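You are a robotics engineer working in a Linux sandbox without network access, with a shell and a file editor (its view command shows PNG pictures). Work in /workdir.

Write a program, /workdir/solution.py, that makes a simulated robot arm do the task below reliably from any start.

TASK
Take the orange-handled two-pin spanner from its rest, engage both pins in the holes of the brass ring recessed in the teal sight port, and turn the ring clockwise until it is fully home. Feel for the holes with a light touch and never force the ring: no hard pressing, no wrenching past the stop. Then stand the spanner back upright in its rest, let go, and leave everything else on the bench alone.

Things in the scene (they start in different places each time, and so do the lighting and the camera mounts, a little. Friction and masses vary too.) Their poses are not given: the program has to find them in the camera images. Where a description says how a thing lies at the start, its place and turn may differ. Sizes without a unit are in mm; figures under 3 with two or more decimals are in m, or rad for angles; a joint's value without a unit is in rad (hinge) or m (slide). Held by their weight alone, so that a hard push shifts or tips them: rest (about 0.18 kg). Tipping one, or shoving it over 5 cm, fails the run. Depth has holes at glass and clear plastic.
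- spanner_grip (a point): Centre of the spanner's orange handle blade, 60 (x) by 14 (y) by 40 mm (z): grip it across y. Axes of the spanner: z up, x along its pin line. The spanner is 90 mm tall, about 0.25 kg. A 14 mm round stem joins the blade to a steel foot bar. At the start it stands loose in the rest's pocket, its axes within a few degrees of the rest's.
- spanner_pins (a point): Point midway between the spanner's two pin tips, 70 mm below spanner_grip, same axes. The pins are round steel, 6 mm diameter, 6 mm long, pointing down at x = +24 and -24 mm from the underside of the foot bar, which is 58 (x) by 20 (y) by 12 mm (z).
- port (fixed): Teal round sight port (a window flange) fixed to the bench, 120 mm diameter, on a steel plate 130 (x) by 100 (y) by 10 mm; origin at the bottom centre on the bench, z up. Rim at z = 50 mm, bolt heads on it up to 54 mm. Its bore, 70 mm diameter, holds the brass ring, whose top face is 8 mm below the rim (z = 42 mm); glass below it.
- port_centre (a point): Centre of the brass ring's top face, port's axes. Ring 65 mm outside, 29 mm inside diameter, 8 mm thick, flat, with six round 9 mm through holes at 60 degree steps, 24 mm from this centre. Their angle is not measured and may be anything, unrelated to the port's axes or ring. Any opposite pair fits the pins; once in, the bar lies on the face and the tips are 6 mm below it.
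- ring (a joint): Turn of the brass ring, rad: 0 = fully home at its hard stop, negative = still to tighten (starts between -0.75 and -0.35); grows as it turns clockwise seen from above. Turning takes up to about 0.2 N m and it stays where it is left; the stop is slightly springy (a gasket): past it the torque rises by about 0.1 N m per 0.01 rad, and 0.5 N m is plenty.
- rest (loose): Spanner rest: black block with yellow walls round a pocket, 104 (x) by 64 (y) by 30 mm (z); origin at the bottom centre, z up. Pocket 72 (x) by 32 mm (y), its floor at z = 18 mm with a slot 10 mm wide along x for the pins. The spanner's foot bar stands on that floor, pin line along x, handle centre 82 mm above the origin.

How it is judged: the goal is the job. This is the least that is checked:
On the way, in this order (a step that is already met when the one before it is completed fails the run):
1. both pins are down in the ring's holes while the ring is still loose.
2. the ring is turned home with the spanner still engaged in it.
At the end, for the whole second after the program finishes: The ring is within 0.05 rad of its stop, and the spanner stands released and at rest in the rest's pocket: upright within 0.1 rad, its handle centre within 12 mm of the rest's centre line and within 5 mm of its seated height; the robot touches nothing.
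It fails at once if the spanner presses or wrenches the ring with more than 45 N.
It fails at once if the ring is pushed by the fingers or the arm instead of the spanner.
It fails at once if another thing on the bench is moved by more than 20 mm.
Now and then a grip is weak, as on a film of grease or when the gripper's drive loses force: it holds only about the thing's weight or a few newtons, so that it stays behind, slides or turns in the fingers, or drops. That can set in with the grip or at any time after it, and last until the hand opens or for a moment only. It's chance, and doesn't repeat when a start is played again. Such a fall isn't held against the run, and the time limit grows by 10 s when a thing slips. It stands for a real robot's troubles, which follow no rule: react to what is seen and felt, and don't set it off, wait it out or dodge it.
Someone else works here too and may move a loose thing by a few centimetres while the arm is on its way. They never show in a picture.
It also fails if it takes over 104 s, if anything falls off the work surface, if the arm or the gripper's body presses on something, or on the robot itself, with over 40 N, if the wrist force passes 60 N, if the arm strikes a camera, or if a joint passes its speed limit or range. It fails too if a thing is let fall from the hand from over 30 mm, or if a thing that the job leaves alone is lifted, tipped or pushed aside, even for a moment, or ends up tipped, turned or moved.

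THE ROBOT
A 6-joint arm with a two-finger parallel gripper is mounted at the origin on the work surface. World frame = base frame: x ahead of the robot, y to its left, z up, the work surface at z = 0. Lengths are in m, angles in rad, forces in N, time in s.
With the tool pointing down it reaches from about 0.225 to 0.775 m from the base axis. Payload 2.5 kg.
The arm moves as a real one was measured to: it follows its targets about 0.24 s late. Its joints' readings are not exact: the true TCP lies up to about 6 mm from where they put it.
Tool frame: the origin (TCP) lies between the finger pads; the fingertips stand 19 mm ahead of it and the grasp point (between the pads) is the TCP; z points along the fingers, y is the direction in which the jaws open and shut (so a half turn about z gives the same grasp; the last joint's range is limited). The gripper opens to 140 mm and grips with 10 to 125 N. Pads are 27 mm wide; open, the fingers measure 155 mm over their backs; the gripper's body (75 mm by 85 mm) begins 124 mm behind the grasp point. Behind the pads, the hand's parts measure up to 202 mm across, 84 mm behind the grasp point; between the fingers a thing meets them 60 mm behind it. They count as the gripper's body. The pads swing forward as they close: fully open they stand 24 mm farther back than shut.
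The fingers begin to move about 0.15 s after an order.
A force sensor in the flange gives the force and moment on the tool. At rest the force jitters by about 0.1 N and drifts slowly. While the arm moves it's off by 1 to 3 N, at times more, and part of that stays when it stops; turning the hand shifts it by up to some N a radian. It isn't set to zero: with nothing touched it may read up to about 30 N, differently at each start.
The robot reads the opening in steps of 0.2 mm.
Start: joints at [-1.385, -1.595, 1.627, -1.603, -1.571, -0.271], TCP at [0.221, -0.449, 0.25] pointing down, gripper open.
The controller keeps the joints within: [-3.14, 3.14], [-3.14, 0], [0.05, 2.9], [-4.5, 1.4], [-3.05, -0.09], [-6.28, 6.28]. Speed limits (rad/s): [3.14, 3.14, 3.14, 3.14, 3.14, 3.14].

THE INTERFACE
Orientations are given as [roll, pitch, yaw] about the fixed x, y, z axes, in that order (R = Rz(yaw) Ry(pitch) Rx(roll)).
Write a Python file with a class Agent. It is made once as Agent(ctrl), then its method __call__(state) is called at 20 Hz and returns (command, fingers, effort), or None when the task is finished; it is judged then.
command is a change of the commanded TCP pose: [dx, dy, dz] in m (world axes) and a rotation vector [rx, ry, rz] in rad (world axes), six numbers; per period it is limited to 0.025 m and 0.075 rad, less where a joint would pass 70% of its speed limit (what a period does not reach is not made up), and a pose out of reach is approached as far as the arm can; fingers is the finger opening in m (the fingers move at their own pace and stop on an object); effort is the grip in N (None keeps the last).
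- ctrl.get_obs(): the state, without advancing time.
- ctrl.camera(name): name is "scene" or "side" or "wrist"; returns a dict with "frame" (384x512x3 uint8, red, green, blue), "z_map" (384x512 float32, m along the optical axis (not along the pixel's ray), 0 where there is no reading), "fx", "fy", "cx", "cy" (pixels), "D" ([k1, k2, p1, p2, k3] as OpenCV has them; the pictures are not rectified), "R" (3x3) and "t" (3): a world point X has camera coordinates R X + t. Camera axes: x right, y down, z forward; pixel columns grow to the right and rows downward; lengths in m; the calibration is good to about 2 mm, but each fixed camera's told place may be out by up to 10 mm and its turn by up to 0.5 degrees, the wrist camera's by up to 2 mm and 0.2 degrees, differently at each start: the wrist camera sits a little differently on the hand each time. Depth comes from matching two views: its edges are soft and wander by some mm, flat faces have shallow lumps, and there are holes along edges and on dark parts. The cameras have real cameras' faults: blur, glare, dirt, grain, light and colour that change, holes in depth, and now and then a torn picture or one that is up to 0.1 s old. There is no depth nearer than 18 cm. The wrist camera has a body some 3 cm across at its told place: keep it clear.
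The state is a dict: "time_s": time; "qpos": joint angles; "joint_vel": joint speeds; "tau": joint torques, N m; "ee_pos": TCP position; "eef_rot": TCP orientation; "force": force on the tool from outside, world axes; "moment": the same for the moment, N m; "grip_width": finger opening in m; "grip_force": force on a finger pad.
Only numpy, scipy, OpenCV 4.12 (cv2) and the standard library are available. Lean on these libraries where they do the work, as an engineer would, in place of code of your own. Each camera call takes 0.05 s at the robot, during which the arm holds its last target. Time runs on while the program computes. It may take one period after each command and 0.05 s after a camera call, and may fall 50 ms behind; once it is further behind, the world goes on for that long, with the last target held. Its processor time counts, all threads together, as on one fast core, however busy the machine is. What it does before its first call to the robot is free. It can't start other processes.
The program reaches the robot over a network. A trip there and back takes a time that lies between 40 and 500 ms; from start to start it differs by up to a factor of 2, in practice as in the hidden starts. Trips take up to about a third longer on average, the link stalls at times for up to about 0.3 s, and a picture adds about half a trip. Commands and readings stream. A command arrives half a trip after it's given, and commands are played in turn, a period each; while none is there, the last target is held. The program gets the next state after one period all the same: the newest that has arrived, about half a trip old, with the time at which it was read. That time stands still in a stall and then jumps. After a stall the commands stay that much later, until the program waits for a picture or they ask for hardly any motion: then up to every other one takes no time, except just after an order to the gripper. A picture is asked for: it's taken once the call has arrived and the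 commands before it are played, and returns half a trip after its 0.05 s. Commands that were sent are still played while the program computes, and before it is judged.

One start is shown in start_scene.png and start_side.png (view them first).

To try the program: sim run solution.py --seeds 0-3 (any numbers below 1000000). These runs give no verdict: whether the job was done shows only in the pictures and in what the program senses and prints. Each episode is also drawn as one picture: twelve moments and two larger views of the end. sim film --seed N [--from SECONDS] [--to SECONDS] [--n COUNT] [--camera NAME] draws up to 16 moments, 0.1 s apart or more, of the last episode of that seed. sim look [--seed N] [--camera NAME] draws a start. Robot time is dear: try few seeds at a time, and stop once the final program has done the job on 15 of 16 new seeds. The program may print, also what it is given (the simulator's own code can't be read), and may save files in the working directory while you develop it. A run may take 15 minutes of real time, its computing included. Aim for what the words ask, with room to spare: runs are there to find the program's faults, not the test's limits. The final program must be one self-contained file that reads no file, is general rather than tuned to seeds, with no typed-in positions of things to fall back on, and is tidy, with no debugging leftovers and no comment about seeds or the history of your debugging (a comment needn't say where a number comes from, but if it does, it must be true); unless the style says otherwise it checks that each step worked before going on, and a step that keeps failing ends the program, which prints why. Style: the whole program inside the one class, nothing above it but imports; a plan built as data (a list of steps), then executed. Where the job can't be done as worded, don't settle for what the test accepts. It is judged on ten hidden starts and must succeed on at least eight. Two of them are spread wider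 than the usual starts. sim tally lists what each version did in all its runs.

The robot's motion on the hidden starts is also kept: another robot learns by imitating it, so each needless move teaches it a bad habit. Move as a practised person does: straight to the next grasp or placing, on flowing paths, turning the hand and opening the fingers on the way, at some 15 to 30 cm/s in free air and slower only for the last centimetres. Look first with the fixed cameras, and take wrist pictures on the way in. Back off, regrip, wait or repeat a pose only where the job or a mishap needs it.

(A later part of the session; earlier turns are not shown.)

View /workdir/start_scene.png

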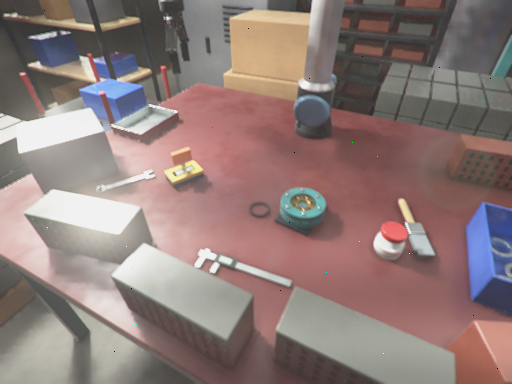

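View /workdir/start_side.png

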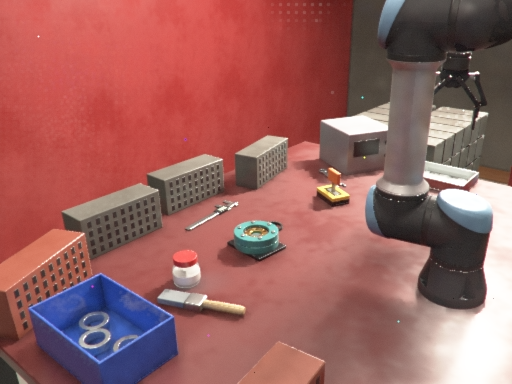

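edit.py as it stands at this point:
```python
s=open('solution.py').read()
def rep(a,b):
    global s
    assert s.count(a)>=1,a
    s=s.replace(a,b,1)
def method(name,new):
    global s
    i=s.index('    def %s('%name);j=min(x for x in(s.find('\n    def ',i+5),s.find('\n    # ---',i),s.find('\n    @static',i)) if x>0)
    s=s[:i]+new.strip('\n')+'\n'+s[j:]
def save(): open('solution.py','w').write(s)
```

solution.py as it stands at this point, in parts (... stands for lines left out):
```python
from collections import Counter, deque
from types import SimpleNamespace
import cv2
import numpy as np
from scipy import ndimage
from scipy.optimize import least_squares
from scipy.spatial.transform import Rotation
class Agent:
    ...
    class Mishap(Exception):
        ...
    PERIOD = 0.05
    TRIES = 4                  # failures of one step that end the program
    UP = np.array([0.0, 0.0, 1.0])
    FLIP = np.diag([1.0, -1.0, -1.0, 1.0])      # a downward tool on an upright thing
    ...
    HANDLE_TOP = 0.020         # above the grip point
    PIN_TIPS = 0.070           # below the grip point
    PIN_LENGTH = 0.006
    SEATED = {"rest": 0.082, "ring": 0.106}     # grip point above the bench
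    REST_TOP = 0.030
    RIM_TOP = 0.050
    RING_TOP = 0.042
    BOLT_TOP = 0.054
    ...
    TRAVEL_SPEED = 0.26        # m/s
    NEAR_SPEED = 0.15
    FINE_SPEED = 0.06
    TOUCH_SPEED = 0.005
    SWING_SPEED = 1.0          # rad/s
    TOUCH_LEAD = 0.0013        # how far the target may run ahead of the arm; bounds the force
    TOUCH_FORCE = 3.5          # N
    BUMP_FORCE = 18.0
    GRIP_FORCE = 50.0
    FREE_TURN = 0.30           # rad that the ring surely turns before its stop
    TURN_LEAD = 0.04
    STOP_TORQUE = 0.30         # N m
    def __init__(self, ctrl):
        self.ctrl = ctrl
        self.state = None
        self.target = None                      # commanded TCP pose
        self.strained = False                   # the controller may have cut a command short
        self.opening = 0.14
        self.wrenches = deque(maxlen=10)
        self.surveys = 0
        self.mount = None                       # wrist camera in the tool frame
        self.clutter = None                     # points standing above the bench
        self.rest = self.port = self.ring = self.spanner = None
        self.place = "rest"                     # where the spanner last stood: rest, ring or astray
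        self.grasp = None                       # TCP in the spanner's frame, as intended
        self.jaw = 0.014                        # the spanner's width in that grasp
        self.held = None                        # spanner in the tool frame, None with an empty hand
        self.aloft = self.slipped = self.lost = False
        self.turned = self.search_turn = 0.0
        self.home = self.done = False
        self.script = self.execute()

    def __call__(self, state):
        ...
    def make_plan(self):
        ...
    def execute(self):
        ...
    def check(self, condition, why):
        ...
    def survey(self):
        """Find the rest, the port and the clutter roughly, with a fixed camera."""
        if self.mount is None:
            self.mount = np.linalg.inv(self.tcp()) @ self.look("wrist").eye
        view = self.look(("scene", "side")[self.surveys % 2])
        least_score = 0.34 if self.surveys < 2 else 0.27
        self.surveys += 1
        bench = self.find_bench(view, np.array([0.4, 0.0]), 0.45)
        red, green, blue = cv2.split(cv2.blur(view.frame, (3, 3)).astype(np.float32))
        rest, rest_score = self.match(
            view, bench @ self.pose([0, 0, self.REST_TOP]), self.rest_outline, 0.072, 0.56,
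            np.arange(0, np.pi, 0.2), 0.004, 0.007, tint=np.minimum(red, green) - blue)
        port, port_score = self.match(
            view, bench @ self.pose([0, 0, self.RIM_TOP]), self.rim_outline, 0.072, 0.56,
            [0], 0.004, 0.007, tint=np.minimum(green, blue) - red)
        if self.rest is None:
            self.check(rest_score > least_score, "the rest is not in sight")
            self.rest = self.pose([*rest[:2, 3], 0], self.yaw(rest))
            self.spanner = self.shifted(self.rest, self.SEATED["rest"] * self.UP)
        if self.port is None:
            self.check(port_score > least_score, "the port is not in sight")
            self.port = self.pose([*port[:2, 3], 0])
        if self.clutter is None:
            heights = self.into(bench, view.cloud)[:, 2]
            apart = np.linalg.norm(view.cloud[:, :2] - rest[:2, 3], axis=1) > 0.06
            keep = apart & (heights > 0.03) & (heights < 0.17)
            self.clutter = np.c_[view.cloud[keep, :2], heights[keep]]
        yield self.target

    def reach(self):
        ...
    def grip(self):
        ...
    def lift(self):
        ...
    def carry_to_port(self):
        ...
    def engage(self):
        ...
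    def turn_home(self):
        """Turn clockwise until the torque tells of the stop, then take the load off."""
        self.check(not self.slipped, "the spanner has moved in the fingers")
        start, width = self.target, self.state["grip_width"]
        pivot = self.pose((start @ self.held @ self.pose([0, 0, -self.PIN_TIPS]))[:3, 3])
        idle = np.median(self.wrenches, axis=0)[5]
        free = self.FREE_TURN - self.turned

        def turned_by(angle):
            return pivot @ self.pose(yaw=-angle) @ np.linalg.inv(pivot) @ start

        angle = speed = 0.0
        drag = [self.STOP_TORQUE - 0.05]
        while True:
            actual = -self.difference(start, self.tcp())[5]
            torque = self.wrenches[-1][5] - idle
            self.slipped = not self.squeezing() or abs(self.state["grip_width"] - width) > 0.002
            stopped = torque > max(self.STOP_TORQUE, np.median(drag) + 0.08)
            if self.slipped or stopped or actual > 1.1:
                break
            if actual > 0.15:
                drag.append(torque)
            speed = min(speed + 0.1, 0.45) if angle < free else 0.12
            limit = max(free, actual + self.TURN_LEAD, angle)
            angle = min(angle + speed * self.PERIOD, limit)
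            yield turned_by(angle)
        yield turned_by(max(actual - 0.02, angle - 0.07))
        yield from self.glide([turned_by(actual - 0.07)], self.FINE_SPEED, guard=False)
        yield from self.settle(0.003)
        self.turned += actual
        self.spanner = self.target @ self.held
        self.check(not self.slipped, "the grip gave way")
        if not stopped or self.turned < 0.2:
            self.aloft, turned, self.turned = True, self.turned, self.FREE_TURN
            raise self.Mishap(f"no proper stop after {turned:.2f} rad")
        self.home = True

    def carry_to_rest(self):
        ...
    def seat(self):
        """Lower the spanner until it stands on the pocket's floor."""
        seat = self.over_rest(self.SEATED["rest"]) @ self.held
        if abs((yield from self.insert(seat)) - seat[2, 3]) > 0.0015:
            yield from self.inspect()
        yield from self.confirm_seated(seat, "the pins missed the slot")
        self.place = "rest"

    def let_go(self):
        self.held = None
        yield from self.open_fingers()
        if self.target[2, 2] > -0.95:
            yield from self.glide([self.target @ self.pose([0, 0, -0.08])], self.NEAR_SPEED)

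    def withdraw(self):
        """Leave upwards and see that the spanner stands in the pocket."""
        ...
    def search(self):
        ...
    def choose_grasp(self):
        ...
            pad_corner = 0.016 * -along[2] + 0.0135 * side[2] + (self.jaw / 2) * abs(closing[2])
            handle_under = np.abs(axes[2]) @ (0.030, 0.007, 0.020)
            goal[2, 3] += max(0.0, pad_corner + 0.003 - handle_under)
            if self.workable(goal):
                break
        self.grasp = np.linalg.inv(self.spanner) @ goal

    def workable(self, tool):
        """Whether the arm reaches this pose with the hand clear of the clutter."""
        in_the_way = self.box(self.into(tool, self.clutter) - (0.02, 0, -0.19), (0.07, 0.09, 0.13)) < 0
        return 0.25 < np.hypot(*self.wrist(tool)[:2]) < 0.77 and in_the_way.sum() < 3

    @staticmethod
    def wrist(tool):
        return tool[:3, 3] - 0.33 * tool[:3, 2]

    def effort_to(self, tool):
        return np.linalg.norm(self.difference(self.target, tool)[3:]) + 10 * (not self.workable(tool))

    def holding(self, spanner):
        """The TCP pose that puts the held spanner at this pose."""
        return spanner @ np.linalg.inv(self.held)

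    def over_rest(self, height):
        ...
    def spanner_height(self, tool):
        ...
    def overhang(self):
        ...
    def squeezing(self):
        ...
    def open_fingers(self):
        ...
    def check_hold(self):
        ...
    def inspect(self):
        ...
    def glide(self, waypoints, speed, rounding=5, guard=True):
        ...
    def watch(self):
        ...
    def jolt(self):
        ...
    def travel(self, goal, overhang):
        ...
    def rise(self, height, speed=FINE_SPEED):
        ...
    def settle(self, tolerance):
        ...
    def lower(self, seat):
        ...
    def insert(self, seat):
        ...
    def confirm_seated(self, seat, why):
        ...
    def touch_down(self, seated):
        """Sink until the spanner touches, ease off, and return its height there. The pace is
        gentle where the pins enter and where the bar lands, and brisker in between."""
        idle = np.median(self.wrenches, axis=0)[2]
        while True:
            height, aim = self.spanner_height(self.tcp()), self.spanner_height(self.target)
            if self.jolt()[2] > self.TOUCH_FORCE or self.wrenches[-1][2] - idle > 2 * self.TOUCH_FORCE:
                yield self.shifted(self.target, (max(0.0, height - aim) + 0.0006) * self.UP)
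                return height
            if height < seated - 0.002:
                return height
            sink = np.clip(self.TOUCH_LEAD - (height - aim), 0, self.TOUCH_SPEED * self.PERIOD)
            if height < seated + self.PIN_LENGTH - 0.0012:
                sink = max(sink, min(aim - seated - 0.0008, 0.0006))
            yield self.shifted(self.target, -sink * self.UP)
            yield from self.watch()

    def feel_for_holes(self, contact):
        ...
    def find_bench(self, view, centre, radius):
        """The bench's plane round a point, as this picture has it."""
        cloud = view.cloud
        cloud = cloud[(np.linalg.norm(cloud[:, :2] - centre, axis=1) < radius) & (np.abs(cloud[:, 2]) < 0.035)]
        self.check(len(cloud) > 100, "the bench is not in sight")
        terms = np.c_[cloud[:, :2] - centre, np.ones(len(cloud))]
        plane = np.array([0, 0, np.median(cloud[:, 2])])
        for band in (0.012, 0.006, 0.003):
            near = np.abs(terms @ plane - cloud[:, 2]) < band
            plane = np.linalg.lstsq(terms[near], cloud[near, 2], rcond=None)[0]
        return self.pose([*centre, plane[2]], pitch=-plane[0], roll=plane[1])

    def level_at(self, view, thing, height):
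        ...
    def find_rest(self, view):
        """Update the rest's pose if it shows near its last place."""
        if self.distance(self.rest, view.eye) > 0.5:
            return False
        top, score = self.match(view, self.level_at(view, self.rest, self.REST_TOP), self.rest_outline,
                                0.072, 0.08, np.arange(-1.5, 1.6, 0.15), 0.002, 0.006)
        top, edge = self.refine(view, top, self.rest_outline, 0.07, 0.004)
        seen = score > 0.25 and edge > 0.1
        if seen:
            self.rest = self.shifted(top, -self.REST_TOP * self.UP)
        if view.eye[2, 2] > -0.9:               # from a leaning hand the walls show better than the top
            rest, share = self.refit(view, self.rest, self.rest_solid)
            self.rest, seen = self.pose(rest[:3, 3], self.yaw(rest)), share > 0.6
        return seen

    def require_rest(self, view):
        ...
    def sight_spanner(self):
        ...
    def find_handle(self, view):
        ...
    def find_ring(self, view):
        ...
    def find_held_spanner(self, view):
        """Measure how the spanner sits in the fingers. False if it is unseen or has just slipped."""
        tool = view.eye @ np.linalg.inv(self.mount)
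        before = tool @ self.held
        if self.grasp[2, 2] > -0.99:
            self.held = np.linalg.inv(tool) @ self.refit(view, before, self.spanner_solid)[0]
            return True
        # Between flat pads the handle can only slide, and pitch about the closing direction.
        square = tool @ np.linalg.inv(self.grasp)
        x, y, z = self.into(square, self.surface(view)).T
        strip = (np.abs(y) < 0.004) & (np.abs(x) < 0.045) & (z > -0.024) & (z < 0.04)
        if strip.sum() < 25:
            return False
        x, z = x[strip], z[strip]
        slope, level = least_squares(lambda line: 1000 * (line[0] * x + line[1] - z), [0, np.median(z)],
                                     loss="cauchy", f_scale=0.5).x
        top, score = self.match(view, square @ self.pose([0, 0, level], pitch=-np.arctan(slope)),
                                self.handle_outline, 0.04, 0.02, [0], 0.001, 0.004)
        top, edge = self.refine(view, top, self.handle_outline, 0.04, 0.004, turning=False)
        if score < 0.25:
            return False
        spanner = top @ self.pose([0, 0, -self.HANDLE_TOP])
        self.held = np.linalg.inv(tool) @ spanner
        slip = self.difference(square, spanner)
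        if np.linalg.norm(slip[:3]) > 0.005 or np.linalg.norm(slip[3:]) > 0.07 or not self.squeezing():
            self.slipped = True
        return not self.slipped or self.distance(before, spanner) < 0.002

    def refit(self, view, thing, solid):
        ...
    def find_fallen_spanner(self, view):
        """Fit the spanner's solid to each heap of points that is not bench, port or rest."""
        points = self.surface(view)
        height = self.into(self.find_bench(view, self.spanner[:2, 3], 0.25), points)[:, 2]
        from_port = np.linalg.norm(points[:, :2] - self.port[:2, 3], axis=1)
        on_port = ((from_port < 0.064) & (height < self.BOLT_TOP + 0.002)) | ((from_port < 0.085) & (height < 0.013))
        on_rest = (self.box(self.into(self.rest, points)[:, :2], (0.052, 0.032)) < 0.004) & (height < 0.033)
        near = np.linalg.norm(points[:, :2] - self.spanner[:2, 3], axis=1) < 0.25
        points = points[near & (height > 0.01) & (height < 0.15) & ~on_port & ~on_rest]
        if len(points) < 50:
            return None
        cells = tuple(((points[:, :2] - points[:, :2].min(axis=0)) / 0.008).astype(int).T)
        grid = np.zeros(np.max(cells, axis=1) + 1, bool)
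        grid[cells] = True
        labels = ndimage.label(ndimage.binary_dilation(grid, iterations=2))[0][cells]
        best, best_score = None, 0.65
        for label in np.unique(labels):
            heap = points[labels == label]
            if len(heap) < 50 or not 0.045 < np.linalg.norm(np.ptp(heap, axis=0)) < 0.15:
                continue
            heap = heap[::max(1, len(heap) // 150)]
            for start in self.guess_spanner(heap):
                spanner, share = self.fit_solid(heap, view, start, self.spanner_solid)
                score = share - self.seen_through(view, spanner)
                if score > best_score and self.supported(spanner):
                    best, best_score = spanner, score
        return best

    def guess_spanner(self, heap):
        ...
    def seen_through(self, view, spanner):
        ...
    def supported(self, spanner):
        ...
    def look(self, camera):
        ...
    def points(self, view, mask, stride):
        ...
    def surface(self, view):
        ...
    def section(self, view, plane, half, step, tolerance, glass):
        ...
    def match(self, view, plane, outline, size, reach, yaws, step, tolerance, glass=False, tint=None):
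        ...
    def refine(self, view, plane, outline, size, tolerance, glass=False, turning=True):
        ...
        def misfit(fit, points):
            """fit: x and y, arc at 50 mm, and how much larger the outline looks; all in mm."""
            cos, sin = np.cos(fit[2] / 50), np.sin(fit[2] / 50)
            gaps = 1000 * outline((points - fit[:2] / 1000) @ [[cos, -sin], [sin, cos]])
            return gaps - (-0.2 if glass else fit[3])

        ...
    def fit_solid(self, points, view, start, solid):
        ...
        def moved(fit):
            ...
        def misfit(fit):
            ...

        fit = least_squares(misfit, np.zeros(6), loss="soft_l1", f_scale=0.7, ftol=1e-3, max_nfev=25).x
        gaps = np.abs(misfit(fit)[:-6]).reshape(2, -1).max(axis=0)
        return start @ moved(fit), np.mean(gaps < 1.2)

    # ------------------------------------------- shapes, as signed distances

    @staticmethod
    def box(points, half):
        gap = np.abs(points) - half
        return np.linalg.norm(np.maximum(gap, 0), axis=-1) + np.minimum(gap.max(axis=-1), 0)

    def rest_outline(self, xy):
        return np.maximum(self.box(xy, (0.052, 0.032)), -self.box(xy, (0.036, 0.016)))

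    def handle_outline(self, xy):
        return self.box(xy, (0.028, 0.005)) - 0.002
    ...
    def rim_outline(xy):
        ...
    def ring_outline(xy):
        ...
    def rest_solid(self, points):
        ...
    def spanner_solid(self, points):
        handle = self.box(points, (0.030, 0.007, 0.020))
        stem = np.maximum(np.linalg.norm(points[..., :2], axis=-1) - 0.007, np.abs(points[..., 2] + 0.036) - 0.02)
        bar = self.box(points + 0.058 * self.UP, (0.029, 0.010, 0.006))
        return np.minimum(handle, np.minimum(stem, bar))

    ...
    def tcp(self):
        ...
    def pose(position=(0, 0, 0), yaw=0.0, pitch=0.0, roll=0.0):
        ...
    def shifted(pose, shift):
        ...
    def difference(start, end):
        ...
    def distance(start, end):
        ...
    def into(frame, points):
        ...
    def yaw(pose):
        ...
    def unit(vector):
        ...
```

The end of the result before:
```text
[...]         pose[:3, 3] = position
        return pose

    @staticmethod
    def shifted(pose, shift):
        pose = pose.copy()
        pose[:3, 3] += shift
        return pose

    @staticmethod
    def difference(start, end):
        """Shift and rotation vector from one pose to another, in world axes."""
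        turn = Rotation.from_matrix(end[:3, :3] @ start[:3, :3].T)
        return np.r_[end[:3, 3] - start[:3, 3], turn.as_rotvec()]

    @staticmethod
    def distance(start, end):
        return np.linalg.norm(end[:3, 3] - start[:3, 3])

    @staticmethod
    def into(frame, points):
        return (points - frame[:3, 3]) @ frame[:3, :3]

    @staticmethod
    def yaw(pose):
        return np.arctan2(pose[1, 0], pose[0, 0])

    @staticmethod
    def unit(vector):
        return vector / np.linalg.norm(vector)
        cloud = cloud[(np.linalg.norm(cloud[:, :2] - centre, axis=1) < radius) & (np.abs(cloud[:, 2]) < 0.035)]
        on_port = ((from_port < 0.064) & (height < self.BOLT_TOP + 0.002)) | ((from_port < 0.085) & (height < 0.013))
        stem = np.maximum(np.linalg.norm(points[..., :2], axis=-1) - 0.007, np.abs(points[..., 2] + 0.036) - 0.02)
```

```bash
cd /workdir; python3 - <<'E'
from edit import *
import edit
rep('''        while True:
            actual = -self''','''        for _ in range(400):
            actual = -self''')
rep('''        while True:
            height, aim''','''        for _ in range(200):
            height, aim''')
rep('''            yield self.shifted(self.target, -sink * self.UP)
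            yield from self.watch()
''','''            yield self.shifted(self.target, -sink * self.UP)
            yield from self.watch()
        raise self.Mishap("the arm does not sink")
''')
rep("view.eye) > 0.5:","view.eye) > 0.55:")
rep('''            self.check(rest_score > least_score, "the rest is not in sight")''','''            self.check(rest_score > least_score and self.in_reach(rest), "no rest in sight and reach")''')
rep('''            self.check(port_score > least_score, "the port is not in sight")''','''            self.check(port_score > least_score and self.in_reach(port), "no port in sight and reach")''')
rep('''    def workable(''','''    @staticmethod
    def in_reach(thing):
        return 0.2 < np.hypot(*thing[:2, 3]) < 0.8

    def workable(''')
rep('''        slip = self.difference(square, spanner)
        if np.linalg.norm(slip[:3]) > 0.005 or np.linalg.norm(slip[3:]) > 0.07 or not self.squeezing():
''','''        slip = np.abs(np.r_[self.into(square, spanner[:3, 3]), slope])
        if np.any(slip > (0.005, 0.005, 0.003, 0.07)) or not self.squeezing():
''')
rep("top, edge = self.refine(view, top, self.handle_outline, 0.04, 0.004, turning=False)\n        if score < 0.25:\n            return False\n","if score < 0.25:\n            return False\n        top, _ = self.refine(view, top, self.handle_outline, 0.04, 0.004, turning=False)\n")
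rep("            return gaps - (-0.2 if glass else fit[3])","            return gaps + 1000 * step / 2 - (0 if glass else fit[3])")
rep('''        cloud = view.cloud
        cloud = cloud[(np.linalg.norm(cloud[:, :2] - centre, axis=1) < radius) & (np.abs(cloud[:, 2]) < 0.035)]
''','''        cloud = view.cloud[np.abs(view.cloud[:, 2]) < 0.035]
        cloud = cloud[np.linalg.norm(cloud[:, :2] - centre, axis=1) < radius]
''')
rep('''        on_port = ((from_port < 0.064) & (height < self.BOLT_TOP + 0.002)) | ((from_port < 0.085) & (height < 0.013))
''','''        on_port = (from_port < 0.064) & (height < self.BOLT_TOP + 0.002)
        on_plate = (from_port < 0.085) & (height < 0.013)
''')
rep("& ~on_port & ~on_rest]","& ~(on_port | on_plate | on_rest)]")
rep('''        stem = np.maximum(np.linalg.norm(points[..., :2], axis=-1) - 0.007, np.abs(points[..., 2] + 0.036) - 0.02)
''','''        radius = np.linalg.norm(points[..., :2], axis=-1)
        stem = np.maximum(radius - 0.007, np.abs(points[..., 2] + 0.036) - 0.02)
''')
rep('''    def let_go(self):
''','''    def let_go(self):
        """Open the fingers; a leaning hand then backs off along its own axis."""
''')
rep('''        self.aloft = self.slipped = self.lost = False
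        self.turned = self.search_turn = 0.0
''','''        self.aloft = self.slipped = self.lost = False
        self.search_turn = 0.0                  # hand's turn before it looks again for a lost spanner
        self.turned = 0.0                       # rad turned with the pins in the ring
''')
save()
E
sed -n 325,660p solution.py; sim run solution.py --seeds 100-107
```

```text
        self.check(spanner is not None, "the spanner is not in sight")
        self.spanner, self.lost, self.place = spanner, False, "astray"
        for place, thing in (("rest", self.rest), ("ring", self.port)):
            offset = spanner[:3, 3] - thing[:3, 3] - self.SEATED[place] * self.UP
            if spanner[2, 2] > 0.99 and np.hypot(*offset[:2]) < 0.012 and abs(offset[2]) < 0.003:
                self.place = place

    # -------------------------------------------------------------- grasping

    def choose_grasp(self):
        """Grip a standing handle squarely. Grip a fallen one with the hand leaning part of
        the way, so that it leans the rest of the way when the spanner is stood up."""
        axes = self.spanner[:3, :3]
        if axes[2, 2] > 0.9:
            self.jaw = 0.014
            options = [self.pose([0, 0, 0.001], yaw) @ self.FLIP for yaw in (0, np.pi)]
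            self.grasp = min(options, key=lambda grasp: self.effort_to(self.spanner @ grasp))
            return
        self.check(axes[2, 2] > -0.3, "the spanner lies upside down")
        across = int(abs(axes[2, 1]) < abs(axes[2, 0]))
        self.jaw = (0.060, 0.014)[across]
        closing = axes[:, across]
        upward = self.unit(self.UP - closing * closing[2])
        for share in (0.5, 0.35, 0.2):
            along = -self.unit(share * axes[:, 2] + (1 - share) * upward)
            side = np.cross(closing, along)
            side *= np.sign(side[2])
            goal = self.pose(self.spanner[:3, 3])
            goal[:3, :3] = np.c_[side, np.cross(along, side), along]
            pad_corner = 0.016 * -along[2] + 0.0135 * side[2] + (self.jaw / 2) * abs(closing[2])
            handle_under = np.abs(axes[2]) @ (0.030, 0.007, 0.020)
            goal[2, 3] += max(0.0, pad_corner + 0.003 - handle_under)
            if self.workable(goal):
                break
        self.grasp = np.linalg.inv(self.spanner) @ goal

    @staticmethod
    def in_reach(thing):
        return 0.2 < np.hypot(*thing[:2, 3]) < 0.8

    def workable(self, tool):
        """Whether the arm reaches this pose with the hand clear of the clutter."""
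        in_the_way = self.box(self.into(tool, self.clutter) - (0.02, 0, -0.19), (0.07, 0.09, 0.13)) < 0
        return 0.25 < np.hypot(*self.wrist(tool)[:2]) < 0.77 and in_the_way.sum() < 3

    @staticmethod
    def wrist(tool):
        return tool[:3, 3] - 0.33 * tool[:3, 2]

    def effort_to(self, tool):
        return np.linalg.norm(self.difference(self.target, tool)[3:]) + 10 * (not self.workable(tool))

    def holding(self, spanner):
        """The TCP pose that puts the held spanner at this pose."""
        return spanner @ np.linalg.inv(self.held)

    def over_rest(self, height):
        options = [self.holding(self.rest @ self.pose([0, 0, height], yaw)) for yaw in (0, np.pi)]
        return min(options, key=self.effort_to)

    def spanner_height(self, tool):
        return (tool @ self.held)[2, 3]

    def overhang(self):
        """How far the upright spanner's pins hang below the TCP."""
        return self.PIN_TIPS + np.linalg.inv(self.held)[2, 3]

    def squeezing(self):
        return self.state["grip_force"] > 0.5 * self.GRIP_FORCE

    def open_fingers(self):
        self.opening = self.jaw + 0.045
        for _ in range(40):
            yield self.target
            if self.state["grip_width"] > self.jaw + 0.008:
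                return
        raise self.Mishap("the fingers do not open")

    def check_hold(self):
        if self.held is not None and self.state["grip_width"] < self.jaw - 0.006:
            self.spanner, self.lost = self.tcp() @ self.held, True
            self.held = None
            raise self.Mishap("the spanner left the fingers")

    def inspect(self):
        """Take a wrist picture and measure the held spanner; twice if something seems wrong."""
        view = self.look("wrist")
        if not self.find_held_spanner(view):
            yield self.target
            yield from self.settle(0.002)
            view = self.look("wrist")
            self.find_held_spanner(view)
        self.check_hold()
        return view

    # ---------------------------------------------------------------- motion

    def glide(self, waypoints, speed, rounding=5, guard=True):
        """Move through the waypoints, with rounded corners and a smooth start and end."""
        start = self.target
        knots = np.array([self.difference(start, pose) for pose in [start, *waypoints]])
        legs = np.diff(knots, axis=0)
        seconds = np.maximum(np.linalg.norm(legs[:, :3], axis=1) / speed,
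                             np.linalg.norm(legs[:, 3:], axis=1) / self.SWING_SPEED)
        ticks = np.maximum(1, np.ceil(seconds / self.PERIOD)).astype(int)
        steps = np.repeat(legs / ticks[:, None], ticks, axis=0)
        steps = ndimage.uniform_filter1d(steps, rounding, axis=0, mode="reflect")
        steps = np.apply_along_axis(np.convolve, 0, steps, np.ones(3) / 3)
        for offset in np.cumsum(steps, axis=0):
            pose = self.shifted(start, offset[:3])
            pose[:3, :3] = Rotation.from_rotvec(offset[3:]).as_matrix() @ start[:3, :3]
            yield pose
            if guard:
                yield from self.watch()

    def watch(self):
        """Stop for a dropped spanner, and back away from a bump."""
        self.check_hold()
        jolt = self.jolt()
        if np.linalg.norm(jolt) > self.BUMP_FORCE:
            away = self.shifted(self.tcp(), 0.01 * self.unit(jolt))
            yield from self.glide([away], 0.45, guard=False)
            yield from self.settle(0.002)
            raise self.Mishap("the hand bumped into something")

    def jolt(self):
        """The force against its recent level, which leaves out the sensor's offset and drift."""
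        return (self.wrenches[-1] - np.median(self.wrenches, axis=0))[:3]

    def travel(self, goal, overhang):
        """Cross the bench above the clutter and wide of the base, and curve down to the goal,
        arriving so that the fingers do not hide what lies under it from the wrist camera."""
        way = (goal - self.target)[:2, 3]
        if np.linalg.norm(way) < 0.04:
            yield from self.glide([goal], self.NEAR_SPEED)
            yield from self.settle(0.02)
            return
        camera_first = self.unit(way) @ goal[:2, 0]
        goal = goal @ self.pose([-0.018 * min(1.0, 1 + camera_first), 0, 0])
        here, there = self.target[:3, 3], goal[:3, 3]
        track = np.linspace(here, there, 21)
        radii = np.linalg.norm(track[:, :2], axis=1)
        nearest = 1 + np.argmin(radii[1:-1])
        bend = max(1.0, min(0.34, radii[0], radii[-1]) / radii[nearest])
        track[:, :2] *= np.interp(range(21), [0, nearest, 20], [1, bend, 1])[:, None]
        beneath = np.linalg.norm(self.clutter[:, None, :2] - track[:, :2], axis=2).min(axis=1) < 0.06
        tops = np.sort(np.r_[self.clutter[beneath, 2], [self.BOLT_TOP] * 3])
        cruise = max(tops[-3] + 0.035 + overhang, there[2] + 0.02)
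        track[:, 2] = np.linspace(max(here[2], cruise), cruise, 21)
        turn = self.difference(self.target, goal)[3:]
        waypoints = []
        for index in sorted({2, nearest, 19}):
            pose = self.pose(track[index])
            pose[:3, :3] = Rotation.from_rotvec(turn * index / 19).as_matrix() @ self.target[:3, :3]
            waypoints.append(pose)
        if cruise > here[2] + 0.025:
            waypoints.insert(0, self.shifted(self.target, (cruise - here[2] - 0.015) * self.UP))
        yield from self.glide(waypoints + [goal], self.TRAVEL_SPEED, rounding=7)
        if camera_first < 0.3:
            yield from self.settle(0.045)

    def rise(self, height, speed=FINE_SPEED):
        yield from self.glide([self.shifted(self.target, height * self.UP)], speed)

    def settle(self, tolerance):
        """Let the lagging arm come up to its target. If it does not, or if commands may have
        been cut short, wait until it is still and take its pose as the target."""
        for tick in range(40):
            lag = self.difference(self.tcp(), self.target)
            close = np.linalg.norm(lag[:3]) < tolerance and np.linalg.norm(lag[3:]) < 8 * tolerance
            if close and (tolerance > 0.01 or not self.strained):
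                return
            if tick > 18 and np.abs(self.state["joint_vel"]).max() < 0.005:
                break
            yield self.target
        self.target, self.strained = self.tcp(), False

    def lower(self, seat):
        """Line the spanner up over a seat and feel it down. Returns its height at the touch."""
        goal = self.holding(self.shifted(seat, (self.PIN_LENGTH + 0.002) * self.UP))
        drop = self.target[2, 3] - goal[2, 3]
        if drop > 0:
            midway = self.shifted(goal, 0.7 * drop * self.UP)
            yield from self.glide([midway, goal], max(self.FINE_SPEED, 2 * drop), rounding=3)
        return (yield from self.touch_down(seat[2, 3]))

    def insert(self, seat):
        """Lower the spanner, and feel for the way in if the pins land beside it."""
        height = yield from self.lower(seat)
        if abs(height - seat[2, 3] - self.PIN_LENGTH) < 0.003:
            yield from self.feel_for_holes(height)
            height = yield from self.touch_down(seat[2, 3])
        return height

    def confirm_seated(self, seat, why):
        if self.spanner_height(self.tcp()) > seat[2, 3] + 0.0028:
            yield from self.rise(0.025)
            raise self.Mishap(why)
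        self.spanner, self.aloft = self.target @ self.held, False

    def touch_down(self, seated):
        """Sink until the spanner touches, ease off, and return its height there. The pace is
        gentle where the pins enter and where the bar lands, and brisker in between."""
        idle = np.median(self.wrenches, axis=0)[2]
        for _ in range(200):
            height, aim = self.spanner_height(self.tcp()), self.spanner_height(self.target)
            if self.jolt()[2] > self.TOUCH_FORCE or self.wrenches[-1][2] - idle > 2 * self.TOUCH_FORCE:
                yield self.shifted(self.target, (max(0.0, height - aim) + 0.0006) * self.UP)
                return height
            if height < seated - 0.002:
                return height
            sink = np.clip(self.TOUCH_LEAD - (height - aim), 0, self.TOUCH_SPEED * self.PERIOD)
            if height < seated + self.PIN_LENGTH - 0.0012:
                sink = max(sink, min(aim - seated - 0.0008, 0.0006))
            yield self.shifted(self.target, -sink * self.UP)
            yield from self.watch()
        raise self.Mishap("the arm does not sink")

    def feel_for_holes(self, contact):
        """Slide the pins in a small spiral, pressing lightly, until they drop or catch."""
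        for _ in range(12):
            yield self.target
        idle = np.mean(list(self.wrenches)[-4:], axis=0)
        centre, phase, sunk = self.target, 0.0, 0.0
        for _ in range(240):
            force = (self.wrenches[-1] - idle)[:3]
            radius = 0.0018 * phase / (2 * np.pi)
            if self.spanner_height(self.tcp()) < contact - 0.0012 or radius > 0.004:
                return
            if np.linalg.norm(force) > 3 * self.TOUCH_FORCE:
                yield self.shifted(self.target, self.difference(self.target, self.tcp())[:3])
                return
            sunk += np.clip(2.5e-5 * (self.TOUCH_FORCE - force[2]), -2e-4, 1e-4)
            if force[2] > 0.5 * self.TOUCH_FORCE:
                phase += 0.004 * self.PERIOD / max(radius, 0.0006)
            yield self.shifted(centre, [radius * np.cos(phase), radius * np.sin(phase), -sunk])

    # ------------------------------------------------------- finding things

    def find_bench(self, view, centre, radius):
        """The bench's plane round a point, as this picture has it."""
        cloud = view.cloud[np.abs(view.cloud[:, 2]) < 0.035]
        cloud = cloud[np.linalg.norm(cloud[:, :2] - centre, axis=1) < radius]
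        self.check(len(cloud) > 100, "the bench is not in sight")
        terms = np.c_[cloud[:, :2] - centre, np.ones(len(cloud))]
        plane = np.array([0, 0, np.median(cloud[:, 2])])
        for band in (0.012, 0.006, 0.003):
            near = np.abs(terms @ plane - cloud[:, 2]) < band
            plane = np.linalg.lstsq(terms[near], cloud[near, 2], rcond=None)[0]
        return self.pose([*centre, plane[2]], pitch=-plane[0], roll=plane[1])

    def level_at(self, view, thing, height):
        """A level frame at the thing's last known place, this high above the bench."""
        bench = self.find_bench(view, thing[:2, 3], 0.2)
        return self.pose(bench[:3, 3] + height * self.UP, self.yaw(thing))

    def find_rest(self, view):
        """Update the rest's pose if it shows near its last place."""
        if self.distance(self.rest, view.eye) > 0.55:
            return False
        top, score = self.match(view, self.level_at(view, self.rest, self.REST_TOP), self.rest_outline,
                                0.072, 0.08, np.arange(-1.5, 1.6, 0.15), 0.002, 0.006)
        top, edge = self.refine(view, top, self.rest_outline, 0.07, 0.004)
        seen = score > 0.25 and edge > 0.1
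        if seen:
            self.rest = self.shifted(top, -self.REST_TOP * self.UP)
        if view.eye[2, 2] > -0.9:               # from a leaning hand the walls show better than the top
            rest, share = self.refit(view, self.rest, self.rest_solid)
            self.rest, seen = self.pose(rest[:3, 3], self.yaw(rest)), share > 0.6
        return seen

    def require_rest(self, view):
        if not self.find_rest(view):
            self.rest = None
            raise self.Mishap("the rest is not where it was")

    def sight_spanner(self):
        """Take a wrist picture and update the pose of the spanner that is not in the hand."""
        if self.place == "astray":
            yield from self.settle(0.002)
            view = self.look("wrist")
            self.spanner = self.refit(view, self.spanner, self.spanner_solid)[0]
            return view
        for _ in range(2):
            view = self.look("wrist")
            if self.find_handle(view):
                return view
            yield from self.settle(0.002)
        if self.place == "rest":
            self.require_rest(view)
        self.lost = True
        raise self.Mishap("the handle is not standing where it should")

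    def find_handle(self, view):
        """Update the standing spanner's pose if the top of its handle shows."""
        plane = self.level_at(view, self.spanner, self.SEATED[self.place] + self.HANDLE_TOP)
        top, score = self.match(view, plane, self.handle_outline, 0.04, 0.09,
                                np.arange(-1.5, 1.6, 0.15), 0.002, 0.008)
        top, edge = self.refine(view, top, self.handle_outline, 0.04, 0.004)
        seen = score > 0.35 and edge > 0.03
        if seen:
            self.spanner = self.shifted(top, -self.HANDLE_TOP * self.UP)
        return seen

    def find_ring(self, view):
        """Measure the port and, if they show, the holes. Of the three pairs, take the one that
        leaves the hand least to turn, going in and coming back."""
        rim, score = self.match(view, self.level_at(view, self.port, self.RIM_TOP), self.rim_outline,
                                0.072, 0.08, [0], 0.002, 0.004)
        rim, edge = self.refine(view, rim, self.rim_outline, 0.07, 0.004)
        if score < 0.25 or edge < 0.1:
            self.port = None
            raise self.Mishap("the port is not where it was")
        self.port = self.shifted(rim, -self.RIM_TOP * self.UP)
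        # The glass gives no depth, so it shows the holes as they are halfway through the ring.
        middle = self.shifted(self.port, (self.RING_TOP - 0.004) * self.UP)
        holes, score = self.match(view, middle, self.ring_outline, 0.03, 0.002,
                                  np.arange(0, np.pi / 3, 0.05), 0.001, 0.008, glass=True)
        holes, edge = self.refine(view, holes, self.ring_outline, 0.03, 0.008, glass=True)
        seen = score > 0.15 and edge > 0.04 and self.distance(holes, middle) < 0.005
        now = self.yaw(self.target @ self.held)
        wish = now + (0.2 if self.ring is None else 0.0)
        yaw = wish + (self.yaw(holes) - wish + np.pi / 6) % (np.pi / 3) - np.pi / 6 if seen else now
        self.ring = self.pose([*(holes if seen else middle)[:2, 3], self.port[2, 3] + self.RING_TOP], yaw)
        return seen

    def find_held_spanner(self, view):
        """Measure how the spanner sits in the fingers. False if it is unseen or has just slipped."""
        tool = view.eye @ np.linalg.inv(self.mount)
        before = tool @ self.held
        if self.grasp[2, 2] > -0.99:
            self.held = np.linalg.inv(tool) @ self.refit(view, before, self.spanner_solid)[0]
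            return True
        # Between flat pads the handle can only slide, and pitch about the closing direction.
        square = tool @ np.linalg.inv(self.grasp)
        x, y, z = self.into(square, self.surface(view)).T
seed 100: ran (26.42 s, 0.2 s of it while the program computed)
  peaks (forces smoothed over 0.04 s; joint_speed as a share of its limit): {'wrist_N': 10.67, 'joint_speed': 0.3}
  printed:
    Done: the ring stopped after 0.64 rad, the spanner is in its rest.
seed 101: ran (23.87 s, 0.17 s of it while the program computed)
  peaks (forces smoothed over 0.04 s; joint_speed as a share of its limit): {'wrist_N': 12.11, 'joint_speed': 0.23}
  printed:
    Done: the ring stopped after 0.22 rad, the spanner is in its rest.
seed 102: ran (29.42 s, 0.33 s of it while the program computed)
  peaks (forces smoothed over 0.04 s; joint_speed as a share of its limit): {'wrist_N': 8.96, 'joint_speed': 0.27}
  printed:
    Done: the ring stopped after 0.82 rad, the spanner is in its rest.
seed 103: ran (28.31 s, 0.15 s of it while the program computed)
  peaks (forces smoothed over 0.04 s; joint_speed as a share of its limit): {'wrist_N': 10.7, 'joint_speed': 0.23}
  printed:
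    Done: the ring stopped after 0.74 rad, the spanner is in its rest.
seed 104: ran (28.16 s, 0.21 s of it while the program computed)
  peaks (forces smoothed over 0.04 s; joint_speed as a share of its limit): {'wrist_N': 9.49, 'joint_speed': 0.24}
  printed:
    Done: the ring stopped after 0.70 rad, the spanner is in its rest.
seed 105: ran (34.42 s, 0.16 s of it while the program computed)
  peaks (forces smoothed over 0.04 s; joint_speed as a share of its limit): {'wrist_N': 9.35, 'joint_speed': 0.25}
  printed:
    12.1 s, turn_home: the spanner has moved in the fingers
    23.6 s, lift: the spanner slides in the fingers
    Done: the ring stopped after 0.71 rad, the spanner is in its rest.
seed 106: ran (33.36 s, 0.21 s of it while the program computed)
  peaks (forces smoothed over 0.04 s; joint_speed as a share of its limit): {'wrist_N': 14.67, 'joint_speed': 0.28}
  printed:
    0.3 s, survey: no rest in sight and reach
    12.3 s, turn_home: the spanner has moved in the fingers
    14.3 s, turn_home: the grip gave way
    16.2 s, turn_home: the grip gave way
    Done: the ring stopped after 0.79 rad, the spanner is in its rest.
seed 107: ran (23.99 s, 0.2 s of it while the program computed)
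  peaks (forces smoothed over 0.04 s; joint_speed as a share of its limit): {'wrist_N': 9.03, 'joint_speed': 0.39}
  printed:
    Done: the ring stopped after 0.57 rad, the spanner is in its rest.
seed 100 drawn, picture: /workdir/pics/film_33_100.png
seed 101 drawn, picture: /workdir/pics/film_33_101.png
seed 102 drawn, picture: /workdir/pics/film_33_102.png
seed 103 drawn, picture: /workdir/pics/film_33_103.png
seed 104 drawn, picture: /workdir/pics/film_33_104.png
seed 105 drawn, picture: /workdir/pics/film_33_105.png
seed 106 drawn, picture: /workdir/pics/film_33_106.png
seed 107 drawn, picture: /workdir/pics/film_33_107.png
8 run
```

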